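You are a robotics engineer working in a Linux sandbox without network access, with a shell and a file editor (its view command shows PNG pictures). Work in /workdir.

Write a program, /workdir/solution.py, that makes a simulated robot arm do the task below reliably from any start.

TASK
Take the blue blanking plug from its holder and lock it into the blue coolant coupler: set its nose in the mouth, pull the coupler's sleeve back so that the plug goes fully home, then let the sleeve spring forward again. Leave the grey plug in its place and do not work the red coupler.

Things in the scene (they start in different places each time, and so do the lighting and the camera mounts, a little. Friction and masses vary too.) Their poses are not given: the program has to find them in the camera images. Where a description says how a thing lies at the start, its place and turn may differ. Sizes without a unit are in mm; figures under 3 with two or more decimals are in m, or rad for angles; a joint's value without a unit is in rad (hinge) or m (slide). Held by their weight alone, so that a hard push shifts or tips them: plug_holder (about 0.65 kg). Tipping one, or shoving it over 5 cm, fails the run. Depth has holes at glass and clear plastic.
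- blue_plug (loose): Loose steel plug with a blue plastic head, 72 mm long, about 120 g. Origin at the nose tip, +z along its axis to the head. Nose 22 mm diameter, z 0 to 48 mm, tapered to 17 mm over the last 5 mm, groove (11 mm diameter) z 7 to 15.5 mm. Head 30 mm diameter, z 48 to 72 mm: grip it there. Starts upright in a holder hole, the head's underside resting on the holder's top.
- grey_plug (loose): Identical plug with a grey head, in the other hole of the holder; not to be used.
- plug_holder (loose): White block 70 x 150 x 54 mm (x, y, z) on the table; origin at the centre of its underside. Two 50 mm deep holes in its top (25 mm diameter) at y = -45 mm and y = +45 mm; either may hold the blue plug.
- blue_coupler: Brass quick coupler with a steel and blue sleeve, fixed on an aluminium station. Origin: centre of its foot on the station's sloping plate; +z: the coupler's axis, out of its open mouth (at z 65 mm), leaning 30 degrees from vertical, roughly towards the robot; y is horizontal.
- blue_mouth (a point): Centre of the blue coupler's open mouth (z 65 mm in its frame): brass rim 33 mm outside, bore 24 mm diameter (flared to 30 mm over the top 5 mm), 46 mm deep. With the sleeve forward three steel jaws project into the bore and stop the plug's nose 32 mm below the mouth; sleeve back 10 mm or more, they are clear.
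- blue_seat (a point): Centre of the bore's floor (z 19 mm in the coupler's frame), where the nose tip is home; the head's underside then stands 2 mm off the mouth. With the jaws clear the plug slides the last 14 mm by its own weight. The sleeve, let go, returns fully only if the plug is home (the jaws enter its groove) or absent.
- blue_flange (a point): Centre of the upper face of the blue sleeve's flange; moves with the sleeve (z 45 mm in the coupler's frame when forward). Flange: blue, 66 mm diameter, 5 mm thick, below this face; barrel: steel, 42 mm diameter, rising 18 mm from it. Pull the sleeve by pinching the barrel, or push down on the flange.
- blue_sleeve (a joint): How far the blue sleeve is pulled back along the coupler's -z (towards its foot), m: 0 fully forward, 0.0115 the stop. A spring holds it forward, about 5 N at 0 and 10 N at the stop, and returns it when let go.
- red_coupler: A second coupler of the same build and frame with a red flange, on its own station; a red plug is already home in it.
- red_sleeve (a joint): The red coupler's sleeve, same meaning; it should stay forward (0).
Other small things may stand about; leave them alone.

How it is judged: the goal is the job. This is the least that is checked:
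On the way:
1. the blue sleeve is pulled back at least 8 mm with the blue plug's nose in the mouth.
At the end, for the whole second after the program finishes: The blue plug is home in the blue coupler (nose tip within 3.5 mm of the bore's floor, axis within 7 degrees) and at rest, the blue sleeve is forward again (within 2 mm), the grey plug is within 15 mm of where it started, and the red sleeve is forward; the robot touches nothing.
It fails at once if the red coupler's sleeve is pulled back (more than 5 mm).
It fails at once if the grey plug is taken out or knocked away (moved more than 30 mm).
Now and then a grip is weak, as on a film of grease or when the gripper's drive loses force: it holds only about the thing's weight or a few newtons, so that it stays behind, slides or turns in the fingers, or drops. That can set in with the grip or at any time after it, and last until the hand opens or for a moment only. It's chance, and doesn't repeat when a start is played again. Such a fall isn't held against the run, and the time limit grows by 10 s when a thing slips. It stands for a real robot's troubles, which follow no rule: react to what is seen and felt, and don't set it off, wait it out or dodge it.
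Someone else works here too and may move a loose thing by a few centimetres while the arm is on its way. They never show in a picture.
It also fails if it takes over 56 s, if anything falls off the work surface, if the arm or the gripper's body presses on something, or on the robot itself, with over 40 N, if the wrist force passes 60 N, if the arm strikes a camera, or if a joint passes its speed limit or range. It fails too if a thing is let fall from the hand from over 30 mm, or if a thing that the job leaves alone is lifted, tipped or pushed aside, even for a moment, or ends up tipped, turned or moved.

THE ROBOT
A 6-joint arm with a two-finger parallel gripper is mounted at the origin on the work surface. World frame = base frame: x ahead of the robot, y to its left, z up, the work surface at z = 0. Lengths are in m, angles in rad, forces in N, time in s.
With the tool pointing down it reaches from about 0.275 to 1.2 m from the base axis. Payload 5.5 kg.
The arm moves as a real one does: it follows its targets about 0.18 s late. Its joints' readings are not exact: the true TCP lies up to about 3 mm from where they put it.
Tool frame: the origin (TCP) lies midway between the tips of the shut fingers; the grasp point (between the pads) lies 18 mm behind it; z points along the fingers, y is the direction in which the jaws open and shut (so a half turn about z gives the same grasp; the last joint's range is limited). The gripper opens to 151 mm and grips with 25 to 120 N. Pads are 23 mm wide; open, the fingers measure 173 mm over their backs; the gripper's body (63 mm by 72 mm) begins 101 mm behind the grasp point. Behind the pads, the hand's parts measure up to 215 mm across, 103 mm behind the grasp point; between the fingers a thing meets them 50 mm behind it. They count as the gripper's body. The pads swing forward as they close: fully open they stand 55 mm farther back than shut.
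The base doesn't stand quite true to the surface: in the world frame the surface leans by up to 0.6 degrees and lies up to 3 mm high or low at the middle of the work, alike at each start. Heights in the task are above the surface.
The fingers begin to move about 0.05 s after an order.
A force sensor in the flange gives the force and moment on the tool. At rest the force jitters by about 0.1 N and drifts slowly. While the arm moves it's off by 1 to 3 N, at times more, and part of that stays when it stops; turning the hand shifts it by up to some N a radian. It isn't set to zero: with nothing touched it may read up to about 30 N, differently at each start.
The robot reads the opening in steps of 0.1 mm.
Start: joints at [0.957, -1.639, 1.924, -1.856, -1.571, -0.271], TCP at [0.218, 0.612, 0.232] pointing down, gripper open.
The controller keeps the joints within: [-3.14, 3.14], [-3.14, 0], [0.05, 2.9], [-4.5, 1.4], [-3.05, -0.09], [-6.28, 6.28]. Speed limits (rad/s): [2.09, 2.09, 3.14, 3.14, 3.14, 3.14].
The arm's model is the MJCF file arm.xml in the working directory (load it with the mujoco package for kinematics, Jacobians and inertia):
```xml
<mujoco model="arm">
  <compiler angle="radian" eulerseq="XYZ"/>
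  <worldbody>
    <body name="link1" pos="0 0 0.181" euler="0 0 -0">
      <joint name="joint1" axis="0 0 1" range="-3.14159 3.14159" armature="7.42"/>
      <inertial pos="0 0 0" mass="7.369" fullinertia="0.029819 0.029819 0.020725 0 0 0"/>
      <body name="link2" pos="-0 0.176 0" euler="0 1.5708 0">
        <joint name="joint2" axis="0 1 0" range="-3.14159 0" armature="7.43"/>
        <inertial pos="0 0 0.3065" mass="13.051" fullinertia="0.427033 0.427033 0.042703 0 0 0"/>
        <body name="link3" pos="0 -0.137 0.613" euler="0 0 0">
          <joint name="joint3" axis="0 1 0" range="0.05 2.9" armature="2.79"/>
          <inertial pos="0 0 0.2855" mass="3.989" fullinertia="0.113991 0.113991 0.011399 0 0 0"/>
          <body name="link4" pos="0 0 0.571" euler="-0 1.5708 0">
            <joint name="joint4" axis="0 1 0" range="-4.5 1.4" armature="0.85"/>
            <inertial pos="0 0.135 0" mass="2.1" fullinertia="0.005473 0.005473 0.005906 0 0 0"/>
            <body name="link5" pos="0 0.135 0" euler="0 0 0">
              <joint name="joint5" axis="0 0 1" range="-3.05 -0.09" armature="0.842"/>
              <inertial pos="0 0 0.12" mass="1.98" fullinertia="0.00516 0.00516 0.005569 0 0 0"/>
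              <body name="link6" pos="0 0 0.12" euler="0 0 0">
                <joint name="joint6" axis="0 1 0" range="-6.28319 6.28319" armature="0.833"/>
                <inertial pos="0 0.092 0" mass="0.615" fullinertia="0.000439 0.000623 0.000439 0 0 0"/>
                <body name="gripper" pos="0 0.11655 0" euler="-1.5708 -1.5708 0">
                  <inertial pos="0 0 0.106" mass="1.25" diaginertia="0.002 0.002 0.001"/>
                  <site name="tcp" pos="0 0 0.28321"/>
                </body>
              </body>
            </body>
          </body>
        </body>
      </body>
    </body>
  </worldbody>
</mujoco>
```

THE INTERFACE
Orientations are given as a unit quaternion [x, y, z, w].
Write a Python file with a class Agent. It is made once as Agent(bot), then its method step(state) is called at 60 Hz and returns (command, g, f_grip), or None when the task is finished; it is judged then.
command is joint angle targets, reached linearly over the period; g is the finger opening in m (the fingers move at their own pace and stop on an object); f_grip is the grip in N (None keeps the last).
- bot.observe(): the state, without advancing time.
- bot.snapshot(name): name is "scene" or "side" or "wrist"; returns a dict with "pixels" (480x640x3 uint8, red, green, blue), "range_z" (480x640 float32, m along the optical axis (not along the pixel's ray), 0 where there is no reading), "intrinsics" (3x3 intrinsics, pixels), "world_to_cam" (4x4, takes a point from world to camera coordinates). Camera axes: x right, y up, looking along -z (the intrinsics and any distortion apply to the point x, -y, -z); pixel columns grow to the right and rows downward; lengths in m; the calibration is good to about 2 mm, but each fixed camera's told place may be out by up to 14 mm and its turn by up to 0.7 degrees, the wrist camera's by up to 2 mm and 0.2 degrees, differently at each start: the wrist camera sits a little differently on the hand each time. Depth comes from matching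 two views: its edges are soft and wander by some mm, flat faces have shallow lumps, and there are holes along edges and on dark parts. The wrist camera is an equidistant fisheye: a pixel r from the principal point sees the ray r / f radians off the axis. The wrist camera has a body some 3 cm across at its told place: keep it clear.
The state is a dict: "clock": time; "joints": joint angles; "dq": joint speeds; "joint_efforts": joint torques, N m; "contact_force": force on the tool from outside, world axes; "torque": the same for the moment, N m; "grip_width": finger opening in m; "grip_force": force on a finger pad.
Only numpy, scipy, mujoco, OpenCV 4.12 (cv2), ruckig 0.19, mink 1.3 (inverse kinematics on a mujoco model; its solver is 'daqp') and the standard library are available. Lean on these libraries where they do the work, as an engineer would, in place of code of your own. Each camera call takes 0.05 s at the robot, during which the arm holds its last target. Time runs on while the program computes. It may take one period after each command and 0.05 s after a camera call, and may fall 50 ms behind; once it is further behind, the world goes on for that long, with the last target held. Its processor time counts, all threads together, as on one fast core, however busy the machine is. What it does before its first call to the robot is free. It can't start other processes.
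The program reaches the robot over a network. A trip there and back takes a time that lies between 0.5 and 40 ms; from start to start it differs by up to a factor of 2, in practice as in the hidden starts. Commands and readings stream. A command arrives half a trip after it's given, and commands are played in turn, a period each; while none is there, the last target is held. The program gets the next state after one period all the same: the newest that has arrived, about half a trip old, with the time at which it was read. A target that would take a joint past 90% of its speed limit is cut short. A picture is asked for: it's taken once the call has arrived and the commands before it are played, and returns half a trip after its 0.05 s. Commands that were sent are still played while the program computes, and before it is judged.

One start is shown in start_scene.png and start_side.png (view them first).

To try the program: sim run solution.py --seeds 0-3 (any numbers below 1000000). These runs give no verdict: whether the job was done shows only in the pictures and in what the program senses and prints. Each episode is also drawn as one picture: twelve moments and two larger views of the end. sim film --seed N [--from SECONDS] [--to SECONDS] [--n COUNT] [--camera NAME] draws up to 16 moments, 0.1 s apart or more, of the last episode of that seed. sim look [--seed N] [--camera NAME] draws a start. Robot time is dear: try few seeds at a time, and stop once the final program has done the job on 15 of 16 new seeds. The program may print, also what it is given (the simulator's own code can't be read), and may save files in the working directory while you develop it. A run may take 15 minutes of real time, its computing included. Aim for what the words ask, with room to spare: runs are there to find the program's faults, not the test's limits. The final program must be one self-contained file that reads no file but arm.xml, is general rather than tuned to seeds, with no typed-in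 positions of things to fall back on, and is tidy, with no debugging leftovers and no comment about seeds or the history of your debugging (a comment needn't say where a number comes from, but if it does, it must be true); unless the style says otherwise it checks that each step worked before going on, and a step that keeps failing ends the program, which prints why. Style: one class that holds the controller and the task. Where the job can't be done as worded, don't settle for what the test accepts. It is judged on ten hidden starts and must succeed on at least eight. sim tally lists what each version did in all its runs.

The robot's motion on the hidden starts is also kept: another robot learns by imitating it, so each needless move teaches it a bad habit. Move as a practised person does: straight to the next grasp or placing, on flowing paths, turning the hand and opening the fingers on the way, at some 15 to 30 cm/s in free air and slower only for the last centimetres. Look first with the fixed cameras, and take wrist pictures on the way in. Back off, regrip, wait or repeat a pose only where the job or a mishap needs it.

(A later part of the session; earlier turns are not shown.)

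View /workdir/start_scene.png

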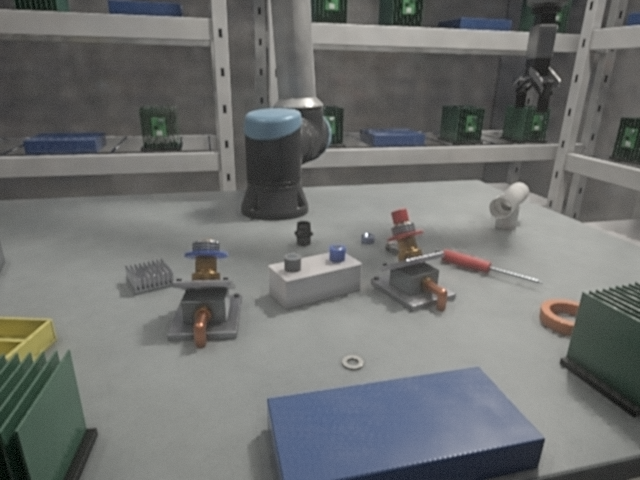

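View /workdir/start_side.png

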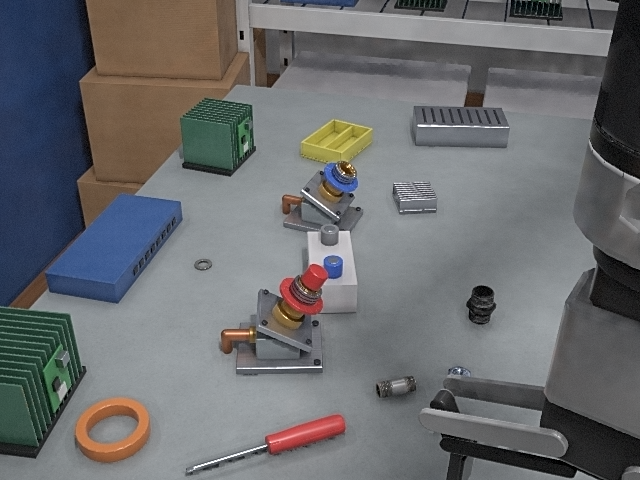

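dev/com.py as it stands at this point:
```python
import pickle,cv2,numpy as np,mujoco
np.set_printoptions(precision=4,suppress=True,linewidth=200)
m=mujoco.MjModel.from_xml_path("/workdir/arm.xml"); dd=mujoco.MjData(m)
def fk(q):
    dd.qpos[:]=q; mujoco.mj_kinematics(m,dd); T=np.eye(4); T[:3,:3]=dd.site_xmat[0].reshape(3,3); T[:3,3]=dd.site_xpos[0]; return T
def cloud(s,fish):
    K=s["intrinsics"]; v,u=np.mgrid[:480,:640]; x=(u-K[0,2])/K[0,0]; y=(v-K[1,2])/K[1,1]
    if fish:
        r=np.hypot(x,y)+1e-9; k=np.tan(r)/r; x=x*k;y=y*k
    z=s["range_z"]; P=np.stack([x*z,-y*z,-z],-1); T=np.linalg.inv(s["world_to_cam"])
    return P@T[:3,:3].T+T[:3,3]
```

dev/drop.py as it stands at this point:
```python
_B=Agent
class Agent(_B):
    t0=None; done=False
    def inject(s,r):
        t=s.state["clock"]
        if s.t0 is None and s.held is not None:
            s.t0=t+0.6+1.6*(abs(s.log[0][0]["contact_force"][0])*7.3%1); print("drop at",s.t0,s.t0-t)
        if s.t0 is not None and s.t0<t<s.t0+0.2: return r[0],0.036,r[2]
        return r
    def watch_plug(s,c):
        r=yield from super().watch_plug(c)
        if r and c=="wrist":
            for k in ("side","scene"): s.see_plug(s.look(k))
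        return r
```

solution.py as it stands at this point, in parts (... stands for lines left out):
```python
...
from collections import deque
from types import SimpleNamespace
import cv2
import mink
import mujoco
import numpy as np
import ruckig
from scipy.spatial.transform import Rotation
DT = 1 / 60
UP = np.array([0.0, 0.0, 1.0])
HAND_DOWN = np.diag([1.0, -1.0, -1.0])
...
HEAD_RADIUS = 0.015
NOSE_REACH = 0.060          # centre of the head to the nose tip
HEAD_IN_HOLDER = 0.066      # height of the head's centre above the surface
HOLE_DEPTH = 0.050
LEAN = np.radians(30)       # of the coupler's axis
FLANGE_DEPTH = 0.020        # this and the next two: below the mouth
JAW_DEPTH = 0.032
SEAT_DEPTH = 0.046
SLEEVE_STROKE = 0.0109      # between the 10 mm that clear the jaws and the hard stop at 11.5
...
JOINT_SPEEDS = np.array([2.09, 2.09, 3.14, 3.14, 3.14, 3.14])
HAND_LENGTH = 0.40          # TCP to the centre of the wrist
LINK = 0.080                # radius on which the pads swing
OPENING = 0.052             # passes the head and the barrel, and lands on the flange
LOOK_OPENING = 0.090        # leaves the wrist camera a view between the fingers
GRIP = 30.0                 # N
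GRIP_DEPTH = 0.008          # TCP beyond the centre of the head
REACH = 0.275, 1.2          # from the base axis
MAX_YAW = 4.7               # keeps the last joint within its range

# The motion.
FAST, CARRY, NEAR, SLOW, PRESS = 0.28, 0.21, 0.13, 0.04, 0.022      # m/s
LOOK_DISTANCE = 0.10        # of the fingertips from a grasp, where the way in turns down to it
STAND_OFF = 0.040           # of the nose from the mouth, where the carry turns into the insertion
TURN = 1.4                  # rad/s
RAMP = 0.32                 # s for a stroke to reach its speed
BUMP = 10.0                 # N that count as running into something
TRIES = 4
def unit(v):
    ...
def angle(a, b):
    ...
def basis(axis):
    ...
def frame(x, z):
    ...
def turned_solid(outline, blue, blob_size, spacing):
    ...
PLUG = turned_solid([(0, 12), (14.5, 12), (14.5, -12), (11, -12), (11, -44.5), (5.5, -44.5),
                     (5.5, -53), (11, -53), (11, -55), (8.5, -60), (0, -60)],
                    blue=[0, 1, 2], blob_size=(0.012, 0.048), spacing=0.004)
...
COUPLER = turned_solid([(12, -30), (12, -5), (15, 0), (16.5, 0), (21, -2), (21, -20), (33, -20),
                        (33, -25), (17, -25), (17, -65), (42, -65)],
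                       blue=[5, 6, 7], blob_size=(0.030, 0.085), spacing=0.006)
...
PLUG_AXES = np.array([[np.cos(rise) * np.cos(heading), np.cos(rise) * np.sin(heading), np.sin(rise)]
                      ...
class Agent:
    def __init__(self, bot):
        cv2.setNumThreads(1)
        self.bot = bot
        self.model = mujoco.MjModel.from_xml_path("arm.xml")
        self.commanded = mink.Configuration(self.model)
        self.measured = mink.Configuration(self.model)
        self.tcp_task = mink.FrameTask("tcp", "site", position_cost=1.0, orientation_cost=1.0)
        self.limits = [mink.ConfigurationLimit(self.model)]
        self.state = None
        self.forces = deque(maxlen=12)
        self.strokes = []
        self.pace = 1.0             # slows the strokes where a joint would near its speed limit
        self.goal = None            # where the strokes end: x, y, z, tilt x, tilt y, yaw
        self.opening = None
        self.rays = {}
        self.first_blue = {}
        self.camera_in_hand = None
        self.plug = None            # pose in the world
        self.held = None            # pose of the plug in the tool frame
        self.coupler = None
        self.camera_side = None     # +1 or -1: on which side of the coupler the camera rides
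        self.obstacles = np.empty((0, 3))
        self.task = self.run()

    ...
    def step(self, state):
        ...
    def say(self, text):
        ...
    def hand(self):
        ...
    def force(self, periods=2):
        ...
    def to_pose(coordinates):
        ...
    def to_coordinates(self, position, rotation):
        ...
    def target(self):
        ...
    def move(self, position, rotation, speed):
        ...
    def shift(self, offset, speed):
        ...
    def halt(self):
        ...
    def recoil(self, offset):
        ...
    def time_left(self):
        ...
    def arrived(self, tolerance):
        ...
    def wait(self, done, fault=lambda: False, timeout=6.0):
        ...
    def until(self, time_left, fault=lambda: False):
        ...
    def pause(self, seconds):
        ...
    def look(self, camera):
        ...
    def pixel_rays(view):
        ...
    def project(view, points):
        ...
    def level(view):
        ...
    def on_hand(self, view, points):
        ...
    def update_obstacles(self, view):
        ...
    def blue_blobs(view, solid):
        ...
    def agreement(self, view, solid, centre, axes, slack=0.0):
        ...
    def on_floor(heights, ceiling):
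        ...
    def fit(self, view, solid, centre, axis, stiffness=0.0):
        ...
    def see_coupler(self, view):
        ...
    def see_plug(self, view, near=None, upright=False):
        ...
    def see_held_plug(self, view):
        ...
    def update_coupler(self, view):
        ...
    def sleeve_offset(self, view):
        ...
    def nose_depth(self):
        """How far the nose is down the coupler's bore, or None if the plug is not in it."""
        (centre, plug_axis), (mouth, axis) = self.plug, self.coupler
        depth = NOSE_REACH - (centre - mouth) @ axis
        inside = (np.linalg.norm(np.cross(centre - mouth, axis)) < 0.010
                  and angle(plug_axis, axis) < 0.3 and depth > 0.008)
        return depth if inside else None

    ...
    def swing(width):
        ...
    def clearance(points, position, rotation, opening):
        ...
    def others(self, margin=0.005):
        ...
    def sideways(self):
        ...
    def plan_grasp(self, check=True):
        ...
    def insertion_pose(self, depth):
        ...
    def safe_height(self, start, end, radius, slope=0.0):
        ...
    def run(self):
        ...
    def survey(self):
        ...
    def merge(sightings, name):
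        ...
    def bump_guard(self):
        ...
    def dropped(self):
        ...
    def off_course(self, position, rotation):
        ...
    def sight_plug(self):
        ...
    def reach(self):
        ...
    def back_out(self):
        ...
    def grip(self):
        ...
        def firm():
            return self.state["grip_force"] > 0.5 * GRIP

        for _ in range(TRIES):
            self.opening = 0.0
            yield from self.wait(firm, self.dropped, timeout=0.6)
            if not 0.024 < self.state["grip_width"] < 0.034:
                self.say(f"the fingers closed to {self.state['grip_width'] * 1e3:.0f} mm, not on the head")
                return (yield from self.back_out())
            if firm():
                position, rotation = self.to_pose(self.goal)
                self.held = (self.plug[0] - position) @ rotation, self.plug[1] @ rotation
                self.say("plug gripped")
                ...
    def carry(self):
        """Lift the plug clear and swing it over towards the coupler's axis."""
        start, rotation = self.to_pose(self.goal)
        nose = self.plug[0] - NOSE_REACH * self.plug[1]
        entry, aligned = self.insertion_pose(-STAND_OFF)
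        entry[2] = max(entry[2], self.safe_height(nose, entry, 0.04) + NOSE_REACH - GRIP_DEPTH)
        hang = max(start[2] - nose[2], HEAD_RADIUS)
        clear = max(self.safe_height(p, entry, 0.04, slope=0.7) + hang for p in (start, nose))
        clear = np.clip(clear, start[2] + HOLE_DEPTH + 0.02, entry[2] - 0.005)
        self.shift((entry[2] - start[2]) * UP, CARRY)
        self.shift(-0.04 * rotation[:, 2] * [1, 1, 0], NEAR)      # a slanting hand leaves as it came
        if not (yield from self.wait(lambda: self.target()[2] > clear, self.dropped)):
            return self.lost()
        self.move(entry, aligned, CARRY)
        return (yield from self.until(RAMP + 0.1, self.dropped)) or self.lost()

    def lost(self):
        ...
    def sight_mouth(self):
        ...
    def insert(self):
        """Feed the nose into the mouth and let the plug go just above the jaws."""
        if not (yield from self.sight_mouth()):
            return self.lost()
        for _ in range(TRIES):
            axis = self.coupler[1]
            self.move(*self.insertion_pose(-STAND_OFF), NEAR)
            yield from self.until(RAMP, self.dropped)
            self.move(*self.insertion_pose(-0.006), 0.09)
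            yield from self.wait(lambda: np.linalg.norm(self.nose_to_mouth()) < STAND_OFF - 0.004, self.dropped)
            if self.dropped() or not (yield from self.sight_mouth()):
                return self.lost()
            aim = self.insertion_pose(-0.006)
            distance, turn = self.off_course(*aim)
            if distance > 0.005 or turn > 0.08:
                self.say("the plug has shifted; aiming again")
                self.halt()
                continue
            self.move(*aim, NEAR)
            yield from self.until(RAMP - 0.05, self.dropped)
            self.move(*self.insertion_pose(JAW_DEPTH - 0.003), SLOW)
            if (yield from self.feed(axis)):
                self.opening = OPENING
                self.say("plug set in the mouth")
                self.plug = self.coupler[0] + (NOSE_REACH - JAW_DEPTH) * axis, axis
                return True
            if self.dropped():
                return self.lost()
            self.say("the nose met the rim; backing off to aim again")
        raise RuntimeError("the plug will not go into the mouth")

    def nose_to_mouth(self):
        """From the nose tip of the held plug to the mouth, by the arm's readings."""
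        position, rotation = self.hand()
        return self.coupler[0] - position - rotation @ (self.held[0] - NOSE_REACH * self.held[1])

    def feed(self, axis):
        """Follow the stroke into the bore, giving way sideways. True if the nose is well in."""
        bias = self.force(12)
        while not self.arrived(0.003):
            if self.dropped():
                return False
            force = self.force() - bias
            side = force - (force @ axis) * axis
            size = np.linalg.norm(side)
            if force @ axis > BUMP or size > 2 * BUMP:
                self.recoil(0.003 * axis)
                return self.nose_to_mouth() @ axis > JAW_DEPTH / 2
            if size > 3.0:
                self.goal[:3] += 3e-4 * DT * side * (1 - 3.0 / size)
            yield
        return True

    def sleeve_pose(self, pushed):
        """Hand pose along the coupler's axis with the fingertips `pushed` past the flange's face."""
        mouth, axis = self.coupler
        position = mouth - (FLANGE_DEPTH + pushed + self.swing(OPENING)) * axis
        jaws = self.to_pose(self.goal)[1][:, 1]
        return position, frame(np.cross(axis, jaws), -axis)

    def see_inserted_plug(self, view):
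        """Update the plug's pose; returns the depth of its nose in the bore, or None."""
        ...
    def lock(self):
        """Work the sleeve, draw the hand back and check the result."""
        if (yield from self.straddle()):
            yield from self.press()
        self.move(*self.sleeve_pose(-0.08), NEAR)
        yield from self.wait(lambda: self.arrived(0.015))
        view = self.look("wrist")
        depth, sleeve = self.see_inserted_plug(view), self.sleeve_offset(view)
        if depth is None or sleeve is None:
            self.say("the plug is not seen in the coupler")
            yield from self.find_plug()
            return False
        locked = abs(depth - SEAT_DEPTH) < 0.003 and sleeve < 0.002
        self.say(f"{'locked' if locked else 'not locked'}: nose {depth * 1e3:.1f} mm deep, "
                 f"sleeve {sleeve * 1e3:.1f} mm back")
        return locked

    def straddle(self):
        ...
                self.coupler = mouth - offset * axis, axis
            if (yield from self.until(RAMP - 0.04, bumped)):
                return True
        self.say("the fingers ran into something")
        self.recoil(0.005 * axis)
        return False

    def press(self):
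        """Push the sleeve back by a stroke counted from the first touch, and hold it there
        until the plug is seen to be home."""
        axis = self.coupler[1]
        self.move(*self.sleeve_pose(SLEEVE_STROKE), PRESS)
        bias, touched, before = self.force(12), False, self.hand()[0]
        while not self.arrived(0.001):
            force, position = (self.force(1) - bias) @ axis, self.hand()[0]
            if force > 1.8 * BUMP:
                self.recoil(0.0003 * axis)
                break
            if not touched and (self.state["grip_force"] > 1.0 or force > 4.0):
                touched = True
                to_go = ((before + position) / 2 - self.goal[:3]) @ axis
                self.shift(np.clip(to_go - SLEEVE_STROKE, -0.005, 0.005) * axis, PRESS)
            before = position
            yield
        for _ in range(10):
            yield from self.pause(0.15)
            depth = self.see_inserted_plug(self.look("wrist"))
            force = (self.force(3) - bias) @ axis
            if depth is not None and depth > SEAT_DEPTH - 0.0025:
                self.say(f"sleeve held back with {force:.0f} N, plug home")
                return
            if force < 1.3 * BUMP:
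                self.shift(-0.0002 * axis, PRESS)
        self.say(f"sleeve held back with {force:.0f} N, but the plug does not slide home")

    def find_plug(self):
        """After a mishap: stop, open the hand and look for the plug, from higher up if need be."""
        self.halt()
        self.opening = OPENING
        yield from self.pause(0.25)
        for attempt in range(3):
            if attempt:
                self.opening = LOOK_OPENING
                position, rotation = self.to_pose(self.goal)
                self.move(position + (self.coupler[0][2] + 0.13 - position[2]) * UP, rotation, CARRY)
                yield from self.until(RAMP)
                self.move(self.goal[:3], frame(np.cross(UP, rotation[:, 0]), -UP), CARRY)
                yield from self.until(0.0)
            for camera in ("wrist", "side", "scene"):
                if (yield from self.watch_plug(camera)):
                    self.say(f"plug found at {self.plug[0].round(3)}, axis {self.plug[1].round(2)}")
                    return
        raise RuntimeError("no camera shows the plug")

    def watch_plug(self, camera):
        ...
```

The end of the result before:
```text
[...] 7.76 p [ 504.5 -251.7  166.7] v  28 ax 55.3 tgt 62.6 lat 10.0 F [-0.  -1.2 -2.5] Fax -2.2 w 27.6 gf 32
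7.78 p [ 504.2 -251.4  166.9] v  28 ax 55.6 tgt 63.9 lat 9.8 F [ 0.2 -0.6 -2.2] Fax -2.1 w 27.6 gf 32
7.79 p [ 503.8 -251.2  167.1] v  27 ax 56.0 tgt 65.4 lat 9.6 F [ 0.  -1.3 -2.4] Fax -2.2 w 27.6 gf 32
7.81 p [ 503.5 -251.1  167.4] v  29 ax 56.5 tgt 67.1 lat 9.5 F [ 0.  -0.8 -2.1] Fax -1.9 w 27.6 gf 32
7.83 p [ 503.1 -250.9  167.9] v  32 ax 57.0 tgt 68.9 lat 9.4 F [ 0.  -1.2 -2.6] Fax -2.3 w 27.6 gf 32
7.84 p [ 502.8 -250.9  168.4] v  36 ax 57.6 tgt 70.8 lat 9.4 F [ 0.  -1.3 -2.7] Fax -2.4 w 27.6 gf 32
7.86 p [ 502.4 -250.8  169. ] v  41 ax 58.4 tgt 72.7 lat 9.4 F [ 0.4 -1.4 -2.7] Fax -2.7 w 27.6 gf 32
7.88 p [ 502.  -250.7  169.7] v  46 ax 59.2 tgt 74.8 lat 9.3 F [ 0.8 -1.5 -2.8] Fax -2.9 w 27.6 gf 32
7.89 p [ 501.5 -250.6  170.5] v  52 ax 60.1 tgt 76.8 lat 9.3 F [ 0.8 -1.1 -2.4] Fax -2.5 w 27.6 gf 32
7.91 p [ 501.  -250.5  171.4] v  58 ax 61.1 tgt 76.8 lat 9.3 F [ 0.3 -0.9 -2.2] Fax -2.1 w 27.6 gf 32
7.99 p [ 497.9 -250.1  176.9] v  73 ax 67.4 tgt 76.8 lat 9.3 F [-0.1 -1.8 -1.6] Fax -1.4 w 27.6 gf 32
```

```bash
cd /workdir/dev; cat > touch.py <<'E'
from com import *
import glob
for f in sorted(glob.glob("data/r*.pkl")):
    log,pics,(m0,ax)=pickle.load(open(f,"rb"))
    gf=np.array([l[0]["grip_force"] for l in log]); w=np.array([l[0]["grip_width"] for l in log]); F=np.array([l[0]["contact_force"]@ax for l in log]); P=np.array([fk(l[0]["joints"])[:3,3] for l in log]); h=(P-m0)@ax*1e3
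    ok=(w>.05)&(h<-18)&(np.linalg.norm(np.cross(P-m0,ax),axis=1)<.01); k=np.flatnonzero(ok&(gf>2))[0]; k0=np.flatnonzero(ok)[0]
    print(f[5:-4],"h %.1f end %.1f"%(h[k],h[k]-h[ok].min()),"gf",gf[k-2:k+3].round(1),"F",(F[k-2:k+3]-F[k-5]).round(1),"noise %.1f"%max(F[j]-F[j-3] for j in range(k0,k-1)),"dt %.3f"%np.diff([l[0]["clock"] for l in log[k-20:k+20]]).max())
E
python touch.py
```

```text
r10 h -23.0 end 10.5 gf [0.  0.  2.4 2.5 2.6] F [0.3 0.2 5.4 5.8 5.6] noise 0.4 dt 0.017
r11 h -23.6 end 10.5 gf [0.  0.  2.6 2.5 2.5] F [ 0.1 -0.1  4.3  5.2  5.5] noise 1.0 dt 0.017
r12 h -25.6 end 10.6 gf [0.  0.  2.4 2.5 2.6] F [-0.4 -0.5  4.4  4.9  5. ] noise 0.6 dt 0.017
r13 h -25.7 end 10.6 gf [0.  0.8 2.4 2.5 2.6] F [0.3 1.2 5.7 5.6 5.4] noise 0.3 dt 0.017
r14 h -25.7 end 10.6 gf [0.  0.  2.5 2.5 2.6] F [0.6 0.7 5.3 5.4 5.4] noise 1.0 dt 0.017
r15 h -25.9 end 10.5 gf [0.  0.  2.5 2.5 2.5] F [-0.3 -0.2  4.2  5.2  4.6] noise 0.5 dt 0.017
r20 h -24.2 end 10.5 gf [0.  0.  2.2 2.5 2.5] F [-0.4 -0.1  3.2  4.7  4.6] noise 1.1 dt 0.017
r21 h -23.0 end 11.8 gf [0.  0.  2.5 2.5 2.5] F [-0.4 -0.4  3.9  4.6  4.3] noise 1.1 dt 0.017
r22 h -24.3 end 10.5 gf [0.  0.  2.4 2.4 2.5] F [0.1 0.  4.2 4.7 4.5] noise 0.6 dt 0.017
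r23 h -26.2 end 10.5 gf [0.  0.  2.4 2.5 2.6] F [-0.  -0.7  4.4  4.7  4.2] noise 0.8 dt 0.017
r24 h -24.0 end 10.5 gf [0.  0.  2.5 2.5 2.5] F [0.4 0.1 4.9 5.5 5.5] noise 0.4 dt 0.017
r25 h -24.6 end 10.5 gf [0.  0.  2.4 2.5 2.5] F [-0.1  0.   4.9  5.2  5.2] noise 0.9 dt 0.017
r26 h -24.8 end 10.6 gf [0.  0.  2.4 2.5 2.5] F [-0.1  0.2  5.1  5.   5.2] noise 0.5 dt 0.017
r27 h -22.9 end 10.6 gf [0.  0.  2.1 2.5 2.5] F [-0.1  0.2  4.4  5.8  5.5] noise 0.9 dt 0.017
r28 h -24.5 end 10.5 gf [0.  0.8 2.5 2.6 2.6] F [-0.   1.1  5.2  4.7  5.1] noise 0.6 dt 0.017
r29 h -25.5 end 10.6 gf [0.  0.  2.4 2.5 2.6] F [0.7 0.2 5.  5.4 5.2] noise 0.7 dt 0.017
r3 h -26.8 end 11.6 gf [0.  0.  2.4 2.5 2.6] F [ 0.3 -0.3  4.4  4.9  4.7] noise 0.6 dt 0.017
r30 h -23.9 end 10.2 gf [0.  1.9 2.5 2.5 2.6] F [-0.5  2.7  5.2  4.9  5.2] noise 0.5 dt 0.017
r31 h -24.2 end 7.3 gf [1.6 1.6 2.4 2.4 2.4] F [-0.  -0.4  1.7  1.7  1.5] noise 0.6 dt 0.017
r32 h -25.2 end 10.6 gf [0.  0.2 2.4 2.5 2.6] F [-0.1  0.1  4.7  4.1  5. ] noise 0.4 dt 0.017
r33 h -24.8 end 10.6 gf [0.  0.  2.2 2.5 2.6] F [0.3 0.  3.9 5.4 5.4] noise 0.7 dt 0.017
r4 h -23.2 end 10.5 gf [0.  0.  2.2 2.5 2.5] F [0.6 0.6 4.3 5.8 5.8] noise 0.6 dt 0.017
r5 h -23.6 end 10.6 gf [0.  0.  2.4 2.5 2.6] F [-0.3 -0.5  4.5  4.1  4.7] noise 0.9 dt 0.017
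r6 h -25.9 end 10.5 gf [0.  0.  2.4 2.5 2.6] F [-0.1 -0.2  4.7  5.2  5.2] noise 0.5 dt 0.017
r7 h -25.1 end 10.6 gf [0.  0.  2.5 2.5 2.5] F [ 0.1 -0.1  4.4  5.2  4.8] noise 0.6 dt 0.017
r8 h -25.3 end 10.6 gf [0.  0.5 2.5 2.5 2.6] F [0.7 1.5 5.9 5.8 5.8] noise 0.7 dt 0.017
r9 h -24.7 end 10.6 gf [0.  0.  2.4 2.5 2.6] F [ 0.5 -0.   4.6  5.3  4.5] noise 0.7 dt 0.017
```

```bash
cd /workdir; python - <<'E'
s=open("solution.py").read()
def rep(a,b):
    global s
    assert s.count(a)==1,(s.count(a),a); s=s.replace(a,b)
rep("""        position = mouth - (FLANGE_DEPTH + pushed + self.swing(OPENING)) * axis
        jaws = self.to_pose(self.goal)[1][:, 1]
        return position, frame(np.cross(axis, jaws), -axis)
""","""        rotation = frame(np.cross(axis, self.to_pose(self.goal)[1][:, 1]), -axis)
        midway = self.held[0][1] * rotation[:, 1]       # between the pads, as the camera has it
        return mouth - (FLANGE_DEPTH + pushed + self.swing(OPENING)) * axis - midway, rotation
""")
a=s.index("    def press(self"); b=s.index("    def find_plug")
s=s[:a]+'''    def press(self):
        """Push the sleeve back by a stroke counted from the first touch, and hold it there
        until the plug is seen to be home."""
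        axis = self.coupler[1]
        self.move(*self.sleeve_pose(SLEEVE_STROKE), PRESS)
        bias, touched, before = self.force(12), False, self.hand()[0]
        while not self.arrived(0.001):
            force, position = (self.force(1) - bias) @ axis, self.hand()[0]
            if force > 1.8 * BUMP:
                self.recoil(0.0003 * axis)
                break
            early = ((before + position) / 2 - self.goal[:3]) @ axis - SLEEVE_STROKE
            if not touched and early < 0.005 and (self.state["grip_force"] > 2.0 or force > 4.5):
                touched = True
                self.shift(max(early, -0.005) * axis, PRESS)
            before = position
            yield
        for _ in range(2 * TRIES):
            yield from self.pause(0.15)
            view = self.look("wrist")
            depth, sleeve = self.see_inserted_plug(view), self.sleeve_offset(view)
            force = (self.force(3) - bias) @ axis
            if depth is not None and depth > SEAT_DEPTH - 0.0025:
                self.say(f"sleeve held back with {force:.0f} N, plug home")
                return
            if sleeve is not None and force < 1.3 * BUMP:
                self.shift(-np.clip(SLEEVE_STROKE - 0.001 - sleeve, 0.0002, 0.004) * axis, PRESS)
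                yield from self.wait(lambda: self.arrived(0.001), timeout=1.0)
        self.say(f"sleeve held back with {force:.0f} N, but the plug does not slide home")

'''+s[b:]
rep("""            self.move(*self.insertion_pose(JAW_DEPTH - 0.003), SLOW)
            if (yield from self.feed(axis)):
""","""            if (yield from self.feed(axis)):
""")
a=s.index("    def feed(self"); b=s.index("    def sleeve_pose")
s=s[:a]+'''    def feed(self, axis):
        """Go gently past the rim and on down the bore, giving way sideways. True if the nose
        is well in."""
        bias, past_rim = self.force(12), False
        self.move(*self.insertion_pose(0.012), PRESS)
        while not (past_rim and self.arrived(0.003)):
            if not past_rim and self.time_left() < RAMP - 0.1:
                past_rim = True
                self.shift(-(JAW_DEPTH - 0.016) * axis, SLOW)
            force = self.force() - bias
            side = force - (force @ axis) * axis
            size = np.linalg.norm(side)
            if self.dropped() or force @ axis > BUMP or size > 2 * BUMP:
                self.recoil(0.006 * axis)
                return not self.dropped() and self.nose_to_mouth() @ axis > JAW_DEPTH / 2
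            if size > 3.0:
                self.goal[:3] += 3e-4 * DT * side * (1 - 3.0 / size)
            yield
        return True

'''+s[b:]
rep("0.13, 0.04, 0.022 ","0.13, 0.05, 0.025 ")
rep("""and angle(plug_axis, axis) < 0.3 and depth > 0.008)""","""and angle(plug_axis, axis) < 0.3 and depth > JAW_DEPTH - 0.008)""")
rep("""or None if the plug is not in it.\"\"\"""","""or None if the plug is not well in it.\"\"\"""")
rep("""        self.shift((entry[2] - start[2]) * UP, CARRY)
        self.shift(-0.04 * rotation[:, 2] * [1, 1, 0], NEAR)      # a slanting hand leaves as it came
""","""        if angle(rotation[:, 2], -UP) > 0.1:        # a slanting hand leaves the way it came
            self.shift(-0.045 * rotation[:, 2], NEAR)
            yield from self.until(RAMP - 0.12, self.dropped)
        self.shift((entry[2] - self.goal[2]) * UP, CARRY)
""")
rep("self.sleeve_pose(-0.08)","self.sleeve_pose(-0.075)")
rep("""        self.held = None            # pose of the plug in the tool frame""","""        self.held = -GRIP_DEPTH * UP, -UP       # pose of the plug in the tool frame""")
rep("""                self.say("plug gripped")""","""                self.say(f"plug gripped at {self.plug[0].round(3)}")""")
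open("solution.py","w").write(s)
E
sed -i 's/s.held is not None/s.opening==0 and s.state["grip_force"]>15/' dev/drop.py dev/faults.py; cat solution.py
```

```text
"""Lock the blue blanking plug into the blue coolant coupler.

The plug and the coupler are found by fitting their turned profiles to the depth pictures.
The task is a generator that is resumed once per control period. It lays out the hand's path
as overlapping jerk-limited strokes, so that corners and corrections blend into one motion.

A pose of the plug is (centre of its head, axis from nose to head); a pose of the coupler is
(centre of its mouth, axis out of the mouth). Lengths are in m unless marked otherwise.
"""
from collections import deque
from types import SimpleNamespace

import cv2
import mink
import mujoco
import numpy as np
import ruckig
from scipy.spatial.transform import Rotation

DT = 1 / 60
UP = np.array([0.0, 0.0, 1.0])
HAND_DOWN = np.diag([1.0, -1.0, -1.0])

# The things.
HEAD_RADIUS = 0.015
NOSE_REACH = 0.060          # centre of the head to the nose tip
HEAD_IN_HOLDER = 0.066      # height of the head's centre above the surface
HOLE_DEPTH = 0.050
LEAN = np.radians(30)       # of the coupler's axis
FLANGE_DEPTH = 0.020        # this and the next two: below the mouth
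JAW_DEPTH = 0.032
SEAT_DEPTH = 0.046
SLEEVE_STROKE = 0.0109      # between the 10 mm that clear the jaws and the hard stop at 11.5

# The robot.
JOINT_SPEEDS = np.array([2.09, 2.09, 3.14, 3.14, 3.14, 3.14])
HAND_LENGTH = 0.40          # TCP to the centre of the wrist
LINK = 0.080                # radius on which the pads swing
OPENING = 0.052             # passes the head and the barrel, and lands on the flange
LOOK_OPENING = 0.090        # leaves the wrist camera a view between the fingers
GRIP = 30.0                 # N
GRIP_DEPTH = 0.008          # TCP beyond the centre of the head
REACH = 0.275, 1.2          # from the base axis
MAX_YAW = 4.7               # keeps the last joint within its range

# The motion.
FAST, CARRY, NEAR, SLOW, PRESS = 0.28, 0.21, 0.13, 0.05, 0.025      # m/s
LOOK_DISTANCE = 0.10        # of the fingertips from a grasp, where the way in turns down to it
STAND_OFF = 0.040           # of the nose from the mouth, where the carry turns into the insertion
TURN = 1.4                  # rad/s
RAMP = 0.32                 # s for a stroke to reach its speed
BUMP = 10.0                 # N that count as running into something
TRIES = 4


def unit(v):
    return v / np.linalg.norm(v, axis=-1, keepdims=True)


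def angle(a, b):
    return np.arccos(np.clip(a @ b, -1, 1))


def basis(axis):
    """Rotation matrix whose third column is the axis."""
    x = unit(np.cross(np.eye(3)[np.argmin(abs(axis))], axis))
    return np.column_stack([x, np.cross(axis, x), axis])


def frame(x, z):
    """Rotation matrix with third column z and first column as near x as can be."""
    y = unit(np.cross(z, x))
    return np.column_stack([np.cross(y, z), y, z])


def turned_solid(outline, blue, blob_size, spacing):
    """A solid of revolution from its outline: (radius, height) corners in mm, the outside
    on the left. `blue` lists its blue edges, `blob_size` bounds their apparent width."""
    corners = np.array(outline) * 1e-3
    start, edge = corners[:-1], np.diff(corners, axis=0)
    normal = unit(np.column_stack([-edge[:, 1], edge[:, 0]]))
    is_blue = np.isin(np.arange(len(edge)), blue)
    samples = []
    for p, e, n, b in zip(start, edge, normal, is_blue):
        rings = round(np.linalg.norm(e) / spacing)
        for r, z in p + np.outer((np.arange(rings) + 0.5) / max(rings, 1), e):
            for t in np.linspace(0, 2 * np.pi, round(2 * np.pi * r / spacing), endpoint=False):
                c, s = np.cos(t), np.sin(t)
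                samples.append([r * c, r * s, z, n[0] * c, n[0] * s, n[1], b])
    samples = np.array(samples)
    return SimpleNamespace(start=start, edge=edge, normal=normal, is_blue=is_blue,
                           blob_size=blob_size, points=samples[:, :3], normals=samples[:, 3:6],
                           blue_points=samples[:, 6] > 0)


PLUG = turned_solid([(0, 12), (14.5, 12), (14.5, -12), (11, -12), (11, -44.5), (5.5, -44.5),
                     (5.5, -53), (11, -53), (11, -55), (8.5, -60), (0, -60)],
                    blue=[0, 1, 2], blob_size=(0.012, 0.048), spacing=0.004)
# The last edge is the station's plate; the one before it is about where the brass body lies.
COUPLER = turned_solid([(12, -30), (12, -5), (15, 0), (16.5, 0), (21, -2), (21, -20), (33, -20),
                        (33, -25), (17, -25), (17, -65), (42, -65)],
                       blue=[5, 6, 7], blob_size=(0.030, 0.085), spacing=0.006)
# First guesses for the axis of a plug that may stand, lean or lie.
PLUG_AXES = np.array([[np.cos(rise) * np.cos(heading), np.cos(rise) * np.sin(heading), np.sin(rise)]
                      for rise, count in ((np.pi / 2, 1), (1.05, 10), (0.55, 16), (0.1, 24), (-0.35, 16))
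                      for heading in np.linspace(0, 2 * np.pi, count, endpoint=False)])


class Agent:
    def __init__(self, bot):
        cv2.setNumThreads(1)
        self.bot = bot
        self.model = mujoco.MjModel.from_xml_path("arm.xml")
        self.commanded = mink.Configuration(self.model)
        self.measured = mink.Configuration(self.model)
        self.tcp_task = mink.FrameTask("tcp", "site", position_cost=1.0, orientation_cost=1.0)
        self.limits = [mink.ConfigurationLimit(self.model)]
        self.state = None
        self.forces = deque(maxlen=12)
        self.strokes = []
        self.pace = 1.0             # slows the strokes where a joint would near its speed limit
        self.goal = None            # where the strokes end: x, y, z, tilt x, tilt y, yaw
        self.opening = None
        self.rays = {}
        self.first_blue = {}
        self.camera_in_hand = None
        self.plug = None            # pose in the world
        self.held = -GRIP_DEPTH * UP, -UP       # pose of the plug in the tool frame
        self.coupler = None
        self.camera_side = None     # +1 or -1: on which side of the coupler the camera rides
        self.obstacles = np.empty((0, 3))
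        self.task = self.run()

    # ------------------------------------------------------------------ controller

    def step(self, state):
        self.state = state
        self.measured.update(state["joints"])
        self.forces.append(state["contact_force"])
        try:
            next(self.task)
        except StopIteration:
            return None
        except RuntimeError as reason:
            self.say(f"giving up: {reason}")
            return None
        for stroke in self.strokes:
            stroke.time += self.pace * DT
        self.strokes = [s for s in self.strokes if s.time < s.profile.duration]
        position, rotation = self.to_pose(self.target())
        self.tcp_task.set_target(
            mink.SE3.from_rotation_and_translation(mink.SO3.from_matrix(rotation), position))
        before = self.commanded.q.copy()
        for _ in range(2):
            speeds = mink.solve_ik(self.commanded, [self.tcp_task], DT, "daqp", damping=1e-6,
                                   limits=self.limits)
            self.commanded.integrate_inplace(speeds, DT)
        load = np.max(abs(self.commanded.q - before) / DT / JOINT_SPEEDS) / self.pace
        self.pace = np.clip(0.6 / max(load, 0.6), 0.2, self.pace + 0.05)
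        return self.commanded.q.copy(), self.opening, GRIP

    def say(self, text):
        print(f"{self.state['clock']:5.2f} s  {text}")

    def hand(self):
        """Measured position and rotation of the TCP."""
        pose = self.measured.get_transform_frame_to_world("tcp", "site").as_matrix()
        return pose[:3, 3], pose[:3, :3]

    def force(self, periods=2):
        return np.mean(list(self.forces)[-periods:], axis=0)

    @staticmethod
    def to_pose(coordinates):
        turn = Rotation.from_rotvec([*coordinates[3:5], 0]) * Rotation.from_rotvec(UP * coordinates[5])
        return coordinates[:3].copy(), turn.as_matrix() @ HAND_DOWN

    def to_coordinates(self, position, rotation):
        """Position, tilt and yaw, with the yaw taken the short way round where it can be."""
        tilt = np.cross(-UP, rotation[:, 2])
        tilt /= np.sinc(angle(-UP, rotation[:, 2]) / np.pi)
        x = Rotation.from_rotvec(-tilt).apply(rotation[:, 0])
        yaws = np.arctan2(x[1], x[0]) + 2 * np.pi * np.arange(-1, 2)
        yaws = yaws[abs(yaws) < MAX_YAW]
        present = 0.0 if self.goal is None else self.goal[5]
        return np.array([*position, *tilt[:2], yaws[np.argmin(abs(yaws - present))]])

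    def target(self):
        """The present point of the path: the goal less what the strokes have still to go."""
        return self.goal - sum(s.rate * (s.length - s.profile.at_time(s.time)[0][0])
                               for s in self.strokes)

    def move(self, position, rotation, speed):
        """Add a straight stroke from the last goal to a new one; it starts at once."""
        goal = self.to_coordinates(position, rotation)
        change, self.goal = goal - self.goal, goal
        length = max(np.linalg.norm(change[:3]) / speed, np.linalg.norm(change[3:]) / TURN, 1e-4)
        request = ruckig.InputParameter(1)
        request.target_position = [length]
        request.max_velocity = [1.0]
        request.max_acceleration = [1.5 / RAMP]
        request.max_jerk = [4.5 / RAMP ** 2]
        profile = ruckig.Trajectory(1)
        ruckig.Ruckig(1).calculate(request, profile)
        self.strokes.append(SimpleNamespace(profile=profile, time=0.0, length=length,
                                            rate=change / length))

    def shift(self, offset, speed):
        position, rotation = self.to_pose(self.goal)
        self.move(position + offset, rotation, speed)

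    def halt(self):
        self.goal, self.strokes = self.target(), []

    def recoil(self, offset):
        """Stop on a contact. The arm lags, so the target is taken back behind where it is."""
        position, rotation = self.hand()
        self.goal, self.strokes = self.to_coordinates(position + offset, rotation), []

    def time_left(self):
        return max((s.profile.duration - s.time for s in self.strokes), default=0.0)

    def arrived(self, tolerance):
        return self.time_left() < 0.15 and np.linalg.norm(self.hand()[0] - self.goal[:3]) < tolerance

    def wait(self, done, fault=lambda: False, timeout=6.0):
        """Let the motion run until done(); False if fault() or the timeout comes first."""
        deadline = self.state["clock"] + timeout
        while not fault() and self.state["clock"] < deadline:
            if done():
                return True
            yield
        return False

    def until(self, time_left, fault=lambda: False):
        return self.wait(lambda: self.time_left() <= time_left, fault)

    def pause(self, seconds):
        return self.wait(lambda: False, timeout=seconds)

    # ------------------------------------------------------------------ perception

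    def look(self, camera):
        """Take a picture and turn it into world points with masks."""
        shot = self.bot.snapshot(camera)
        pose, depth = np.linalg.inv(shot["world_to_cam"]), shot["range_z"]
        view = SimpleNamespace(fisheye=camera == "wrist", intrinsics=shot["intrinsics"], depth=depth,
                               origin=pose[:3, 3], rotation=pose[:3, :3] * [1, -1, -1], hand=None)
        view.noise = 0.001 if view.fisheye else 0.003
        if camera not in self.rays:
            self.rays[camera] = self.pixel_rays(view)
        local = cv2.multiply(self.rays[camera], cv2.merge([depth] * 3))
        view.points = cv2.transform(local, np.column_stack([view.rotation, view.origin]))
        kernel = np.ones((3, 3), np.uint8)
        jump = cv2.dilate(depth, kernel) - cv2.erode(np.where(depth > 0, depth, np.inf), kernel)
        view.sound = (depth > 0) & (jump < 0.010 * (1 + 2 * depth ** 2))

        sample = shot["pixels"][::12, ::12].reshape(-1, 3) + 6.0
        white = np.median(sample / sample.mean(axis=1, keepdims=True), axis=0).astype(np.float32)
        red, green, blue = ((c + np.float32(6)) / w for c, w in zip(cv2.split(shot["pixels"]), white))
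        view.blue = np.maximum(red, green) < 0.85 * blue

        if view.fisheye:
            hand = pose @ np.linalg.inv(self.camera_in_hand)
            view.hand = hand[:3, 3], hand[:3, :3]
        else:
            self.level(view)
            if camera in self.first_blue:       # what was blue at the start is not a fallen plug
                view.blue &= ~self.first_blue[camera]
            else:
                self.first_blue[camera] = cv2.dilate(view.blue.view(np.uint8), np.ones((11, 11), np.uint8)) > 0
        return view

    @staticmethod
    def pixel_rays(view):
        """Each pixel's point at unit depth: x right, y down, z ahead."""
        rows, columns = np.indices(view.depth.shape)
        k = view.intrinsics
        x, y = (columns - k[0, 2]) / k[0, 0], (rows - k[1, 2]) / k[1, 1]
        if view.fisheye:
            off_axis = np.hypot(x, y) + 1e-9
            stretch = np.tan(off_axis) / off_axis
            x, y = x * stretch, y * stretch
        return np.dstack([x, y, np.ones_like(x)]).astype(np.float32)

    @staticmethod
    def project(view, points):
        """Row, column and depth of world points, and whether they are in the picture."""
        local = (points - view.origin) @ view.rotation
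        xy = local[..., :2] / np.maximum(local[..., 2:], 1e-3)
        if view.fisheye:
            radius = np.linalg.norm(xy, axis=-1, keepdims=True) + 1e-9
            xy = xy * np.arctan(radius) / radius
        pixel = np.rint(xy * np.diag(view.intrinsics)[:2] + view.intrinsics[:2, 2]).astype(int)
        clipped = np.clip(pixel, 0, np.array(view.depth.shape[::-1]) - 1)
        return clipped[..., 1], clipped[..., 0], local[..., 2], (pixel == clipped).all(axis=-1)

    @staticmethod
    def level(view):
        """Correct a fixed camera's told height and tilt so that the work surface is z = 0."""
        points = view.points[::6, ::6][view.sound[::6, ::6]].astype(float)
        points = points[np.linalg.norm(points, axis=1) < 1.0]
        plan = np.column_stack([points[:, :2] - view.origin[:2], np.ones(len(points))])
        plane = np.zeros(3)
        for band in (0.04, 0.015, 0.008, 0.005):
            flat = abs(points[:, 2] - plan @ plane) < band
            plane = np.linalg.lstsq(plan[flat], points[flat, 2], rcond=None)[0]
        turn = Rotation.from_rotvec([-plane[1], plane[0], 0]).as_matrix()
        origin = view.origin - plane[2] * UP
        view.points = cv2.transform(view.points, np.column_stack([turn, origin - turn @ view.origin]))
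        view.origin, view.rotation = origin, turn @ view.rotation

    def on_hand(self, view, points):
        """Mask of the points that lie on the robot's own fingers, links or gripper body."""
        if view.hand is None:
            return np.zeros(points.shape[:-1], bool)
        width = self.state["grip_width"]
        local = (points - view.hand[0]) @ view.hand[1]
        x, y = abs(local[..., 0]), abs(local[..., 1]) - width / 2
< truncated lines 320-635 >
...hanged by more than BUMP."""
        bias = self.force(12)
        return lambda: np.linalg.norm(self.force() - bias) > BUMP

    def dropped(self):
        return self.state["grip_width"] < 0.017

    def off_course(self, position, rotation):
        """Distance and angle from the goal of the present strokes to a pose."""
        aimed_at, aimed = self.to_pose(self.goal)
        return np.linalg.norm(position - aimed_at), Rotation.from_matrix(aimed.T @ rotation).magnitude()

    def sight_plug(self):
        """Update the plug, the coupler and the obstacles from a wrist picture."""
        view = self.look("wrist")
        self.update_coupler(view)
        found = self.see_plug(view, self.plug[0], upright=self.plug[1][2] > 0.98)
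        if found:
            self.plug = found[1]
            self.update_obstacles(view)
        return bool(found)

    def reach(self):
        """Bring the open fingers round the plug's head, looking twice on the way in."""
        position, rotation, _ = self.plan_grasp(check=False)
        here = self.goal[:3].copy()
        if np.linalg.norm((position - here)[:2]) > 0.03 or self.off_course(position, rotation)[1] > 0.5:
            self.opening = LOOK_OPENING
            above = position - LOOK_DISTANCE * rotation[:, 2]
            above[2] = max(above[2], self.safe_height(here, above, 0.075) + 0.015)
            if here[2] < above[2] - 0.01:
                self.shift((above[2] - here[2]) * UP, FAST)
                yield from self.until(RAMP)
            self.move(above, rotation, FAST)
        for lead in (RAMP + 0.05, RAMP - 0.12, 0.0):      # a finger may hide the plug at first
            yield from self.until(lead)
            seen = self.sight_plug()
            if seen:
                break
        for _ in range(TRIES):
            if not seen:
                break
            centre, axis = self.plug
            position, rotation, self.opening = self.plan_grasp()
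            approach = rotation[:, 2]
            self.move(position - 0.045 * approach, rotation, CARRY)
            yield from self.until(RAMP - 0.05)
            self.move(position, rotation, 0.08)
            yield from self.wait(lambda: (position - self.hand()[0]) @ approach < 0.052)
            seen = self.sight_plug()
            if seen and np.linalg.norm(self.plug[0] - centre) < 0.006 and angle(self.plug[1], axis) < 0.2:
                self.shift(self.plug[0] - centre, NEAR)
                if (yield from self.wait(lambda: self.arrived(0.005), self.bump_guard())):
                    return True
                self.say("the fingers ran into something")
                self.recoil(-0.005 * approach)
                return (yield from self.back_out())
            self.say("the plug has moved")
            self.halt()
        self.say("the plug is not where it was")
        return False

    def back_out(self):
        """Open the fingers and draw them straight back off whatever is between them."""
        self.opening = max(self.opening, 0.040)
        self.shift(-0.05 * self.to_pose(self.goal)[1][:, 2], NEAR)
        yield from self.until(0.1)
        return False

    def grip(self):
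        """Close on the head, and check that it is between the pads and firmly held."""
        def firm():
            return self.state["grip_force"] > 0.5 * GRIP

        for _ in range(TRIES):
            self.opening = 0.0
            yield from self.wait(firm, self.dropped, timeout=0.6)
            if not 0.024 < self.state["grip_width"] < 0.034:
                self.say(f"the fingers closed to {self.state['grip_width'] * 1e3:.0f} mm, not on the head")
                return (yield from self.back_out())
            if firm():
                position, rotation = self.to_pose(self.goal)
                self.held = (self.plug[0] - position) @ rotation, self.plug[1] @ rotation
                self.say(f"plug gripped at {self.plug[0].round(3)}")
                return True
            self.say("the grip is weak; gripping again")
            self.opening = 0.040
            yield from self.wait(lambda: self.state["grip_width"] > 0.038, timeout=1.0)
        raise RuntimeError("the gripper does not reach its force")

    def carry(self):
        """Lift the plug clear and swing it over towards the coupler's axis."""
        start, rotation = self.to_pose(self.goal)
        nose = self.plug[0] - NOSE_REACH * self.plug[1]
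        entry, aligned = self.insertion_pose(-STAND_OFF)
        entry[2] = max(entry[2], self.safe_height(nose, entry, 0.04) + NOSE_REACH - GRIP_DEPTH)
        hang = max(start[2] - nose[2], HEAD_RADIUS)
        clear = max(self.safe_height(p, entry, 0.04, slope=0.7) + hang for p in (start, nose))
        clear = np.clip(clear, start[2] + HOLE_DEPTH + 0.02, entry[2] - 0.005)
        if angle(rotation[:, 2], -UP) > 0.1:        # a slanting hand leaves the way it came
            self.shift(-0.045 * rotation[:, 2], NEAR)
            yield from self.until(RAMP - 0.12, self.dropped)
        self.shift((entry[2] - self.goal[2]) * UP, CARRY)
        if not (yield from self.wait(lambda: self.target()[2] > clear, self.dropped)):
            return self.lost()
        self.move(entry, aligned, CARRY)
        return (yield from self.until(RAMP + 0.1, self.dropped)) or self.lost()

    def lost(self):
        self.say("the plug slipped out of the fingers")
        return False

    def sight_mouth(self):
        """See the held plug and the mouth in one picture, so that the camera's errors cancel."""
        for _ in range(TRIES):
            view = self.look("wrist")
            plug_seen, coupler_seen = self.see_held_plug(view), self.update_coupler(view)
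            if plug_seen and coupler_seen:
                return True
            self.move(*self.insertion_pose(-STAND_OFF), NEAR)
            if not (yield from self.until(0.1, self.dropped)):
                return False
        if plug_seen:
            raise RuntimeError("the wrist camera does not show the coupler's mouth")
        return False

    def insert(self):
        """Feed the nose into the mouth and let the plug go just above the jaws."""
        if not (yield from self.sight_mouth()):
            return self.lost()
        for _ in range(TRIES):
            axis = self.coupler[1]
            self.move(*self.insertion_pose(-STAND_OFF), NEAR)
            yield from self.until(RAMP, self.dropped)
            self.move(*self.insertion_pose(-0.006), 0.09)
            yield from self.wait(lambda: np.linalg.norm(self.nose_to_mouth()) < STAND_OFF - 0.004, self.dropped)
            if self.dropped() or not (yield from self.sight_mouth()):
                return self.lost()
            aim = self.insertion_pose(-0.006)
            distance, turn = self.off_course(*aim)
            if distance > 0.005 or turn > 0.08:
                self.say("the plug has shifted; aiming again")
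                self.halt()
                continue
            self.move(*aim, NEAR)
            yield from self.until(RAMP - 0.05, self.dropped)
            if (yield from self.feed(axis)):
                self.opening = OPENING
                self.say("plug set in the mouth")
                self.plug = self.coupler[0] + (NOSE_REACH - JAW_DEPTH) * axis, axis
                return True
            if self.dropped():
                return self.lost()
            self.say("the nose met the rim; backing off to aim again")
        raise RuntimeError("the plug will not go into the mouth")

    def nose_to_mouth(self):
        """From the nose tip of the held plug to the mouth, by the arm's readings."""
        position, rotation = self.hand()
        return self.coupler[0] - position - rotation @ (self.held[0] - NOSE_REACH * self.held[1])

    def feed(self, axis):
        """Go gently past the rim and on down the bore, giving way sideways. True if the nose
        is well in."""
        bias, past_rim = self.force(12), False
        self.move(*self.insertion_pose(0.012), PRESS)
        while not (past_rim and self.arrived(0.003)):
            if not past_rim and self.time_left() < RAMP - 0.1:
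                past_rim = True
                self.shift(-(JAW_DEPTH - 0.016) * axis, SLOW)
            force = self.force() - bias
            side = force - (force @ axis) * axis
            size = np.linalg.norm(side)
            if self.dropped() or force @ axis > BUMP or size > 2 * BUMP:
                self.recoil(0.006 * axis)
                return not self.dropped() and self.nose_to_mouth() @ axis > JAW_DEPTH / 2
            if size > 3.0:
                self.goal[:3] += 3e-4 * DT * side * (1 - 3.0 / size)
            yield
        return True

    def sleeve_pose(self, pushed):
        """Hand pose along the coupler's axis with the fingertips `pushed` past the flange's face."""
        mouth, axis = self.coupler
        rotation = frame(np.cross(axis, self.to_pose(self.goal)[1][:, 1]), -axis)
        midway = self.held[0][1] * rotation[:, 1]       # between the pads, as the camera has it
        return mouth - (FLANGE_DEPTH + pushed + self.swing(OPENING)) * axis - midway, rotation

    def see_inserted_plug(self, view):
        """Update the plug's pose; returns the depth of its nose in the bore, or None."""
        mouth, axis = self.coupler
        fits = [self.fit(view, PLUG, mouth + (NOSE_REACH - depth) * axis, axis, stiffness=0.05)
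                for depth in (JAW_DEPTH, SEAT_DEPTH)]
        found = max(fits, key=lambda found: found[0])
        if found[0] < 0.3:
            found = self.see_plug(view, near=mouth)
        if found is None:
            return None
        self.plug = found[1]
        return self.nose_depth()

    def lock(self):
        """Work the sleeve, draw the hand back and check the result."""
        if (yield from self.straddle()):
            yield from self.press()
        self.move(*self.sleeve_pose(-0.075), NEAR)
        yield from self.wait(lambda: self.arrived(0.015))
        view = self.look("wrist")
        depth, sleeve = self.see_inserted_plug(view), self.sleeve_offset(view)
        if depth is None or sleeve is None:
            self.say("the plug is not seen in the coupler")
            yield from self.find_plug()
            return False
        locked = abs(depth - SEAT_DEPTH) < 0.003 and sleeve < 0.002
        self.say(f"{'locked' if locked else 'not locked'}: nose {depth * 1e3:.1f} mm deep, "
                 f"sleeve {sleeve * 1e3:.1f} mm back")
        return locked

    def straddle(self):
        """Slide the open fingers past the plug towards the flange, checking that the plug is in."""
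        mouth, axis = self.coupler
        self.opening = OPENING
        aimed_at, aimed = self.to_pose(self.goal)
        position, rotation = self.sleeve_pose(-0.006)
        if angle(aimed[:, 2], -axis) > 0.1 or np.linalg.norm(np.cross(aimed_at - position, axis)) > 0.008:
            yield from self.wait(lambda: self.state["grip_width"] > 0.034, timeout=1.0)
            self.move(position + max((aimed_at - position) @ axis, 0.04) * axis, rotation, NEAR)
            yield from self.until(0.1)
        self.move(position, rotation, 0.1)
        bumped = self.bump_guard()
        if (yield from self.until(RAMP + 0.08, bumped)):
            view = self.look("wrist")
            if self.see_inserted_plug(view) is None:
                self.halt()
                return False
            offset = self.sleeve_offset(view)
            if offset is not None and abs(offset) < 0.005:      # the arm's error differs with its pose
                self.coupler = mouth - offset * axis, axis
            if (yield from self.until(RAMP - 0.04, bumped)):
                return True
        self.say("the fingers ran into something")
        self.recoil(0.005 * axis)
        return False

    def press(self):
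        """Push the sleeve back by a stroke counted from the first touch, and hold it there
        until the plug is seen to be home."""
        axis = self.coupler[1]
        self.move(*self.sleeve_pose(SLEEVE_STROKE), PRESS)
        bias, touched, before = self.force(12), False, self.hand()[0]
        while not self.arrived(0.001):
            force, position = (self.force(1) - bias) @ axis, self.hand()[0]
            if force > 1.8 * BUMP:
                self.recoil(0.0003 * axis)
                break
            early = ((before + position) / 2 - self.goal[:3]) @ axis - SLEEVE_STROKE
            if not touched and early < 0.005 and (self.state["grip_force"] > 2.0 or force > 4.5):
                touched = True
                self.shift(max(early, -0.005) * axis, PRESS)
            before = position
            yield
        for _ in range(2 * TRIES):
            yield from self.pause(0.15)
            view = self.look("wrist")
            depth, sleeve = self.see_inserted_plug(view), self.sleeve_offset(view)
            force = (self.force(3) - bias) @ axis
            if depth is not None and depth > SEAT_DEPTH - 0.0025:
                self.say(f"sleeve held back with {force:.0f} N, plug home")
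                return
            if sleeve is not None and force < 1.3 * BUMP:
                self.shift(-np.clip(SLEEVE_STROKE - 0.001 - sleeve, 0.0002, 0.004) * axis, PRESS)
                yield from self.wait(lambda: self.arrived(0.001), timeout=1.0)
        self.say(f"sleeve held back with {force:.0f} N, but the plug does not slide home")

    def find_plug(self):
        """After a mishap: stop, open the hand and look for the plug, from higher up if need be."""
        self.halt()
        self.opening = OPENING
        yield from self.pause(0.25)
        for attempt in range(3):
            if attempt:
                self.opening = LOOK_OPENING
                position, rotation = self.to_pose(self.goal)
                self.move(position + (self.coupler[0][2] + 0.13 - position[2]) * UP, rotation, CARRY)
                yield from self.until(RAMP)
                self.move(self.goal[:3], frame(np.cross(UP, rotation[:, 0]), -UP), CARRY)
                yield from self.until(0.0)
            for camera in ("wrist", "side", "scene"):
                if (yield from self.watch_plug(camera)):
                    self.say(f"plug found at {self.plug[0].round(3)}, axis {self.plug[1].round(2)}")
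                    return
        raise RuntimeError("no camera shows the plug")

    def watch_plug(self, camera):
        """Follow the plug with one camera until it lies still; False if it is not in sight."""
        last = None
        for _ in range(25):
            view = self.look(camera)
            found = self.see_plug(view)
            if found is None:
                break
            self.plug = found[1]
            if last is not None and np.linalg.norm(self.plug[0] - last) < 2 * view.noise:
                if view.fisheye:
                    self.update_obstacles(view)
                return True
            last = self.plug[0]
            yield from self.pause(0.12)
        return False
```

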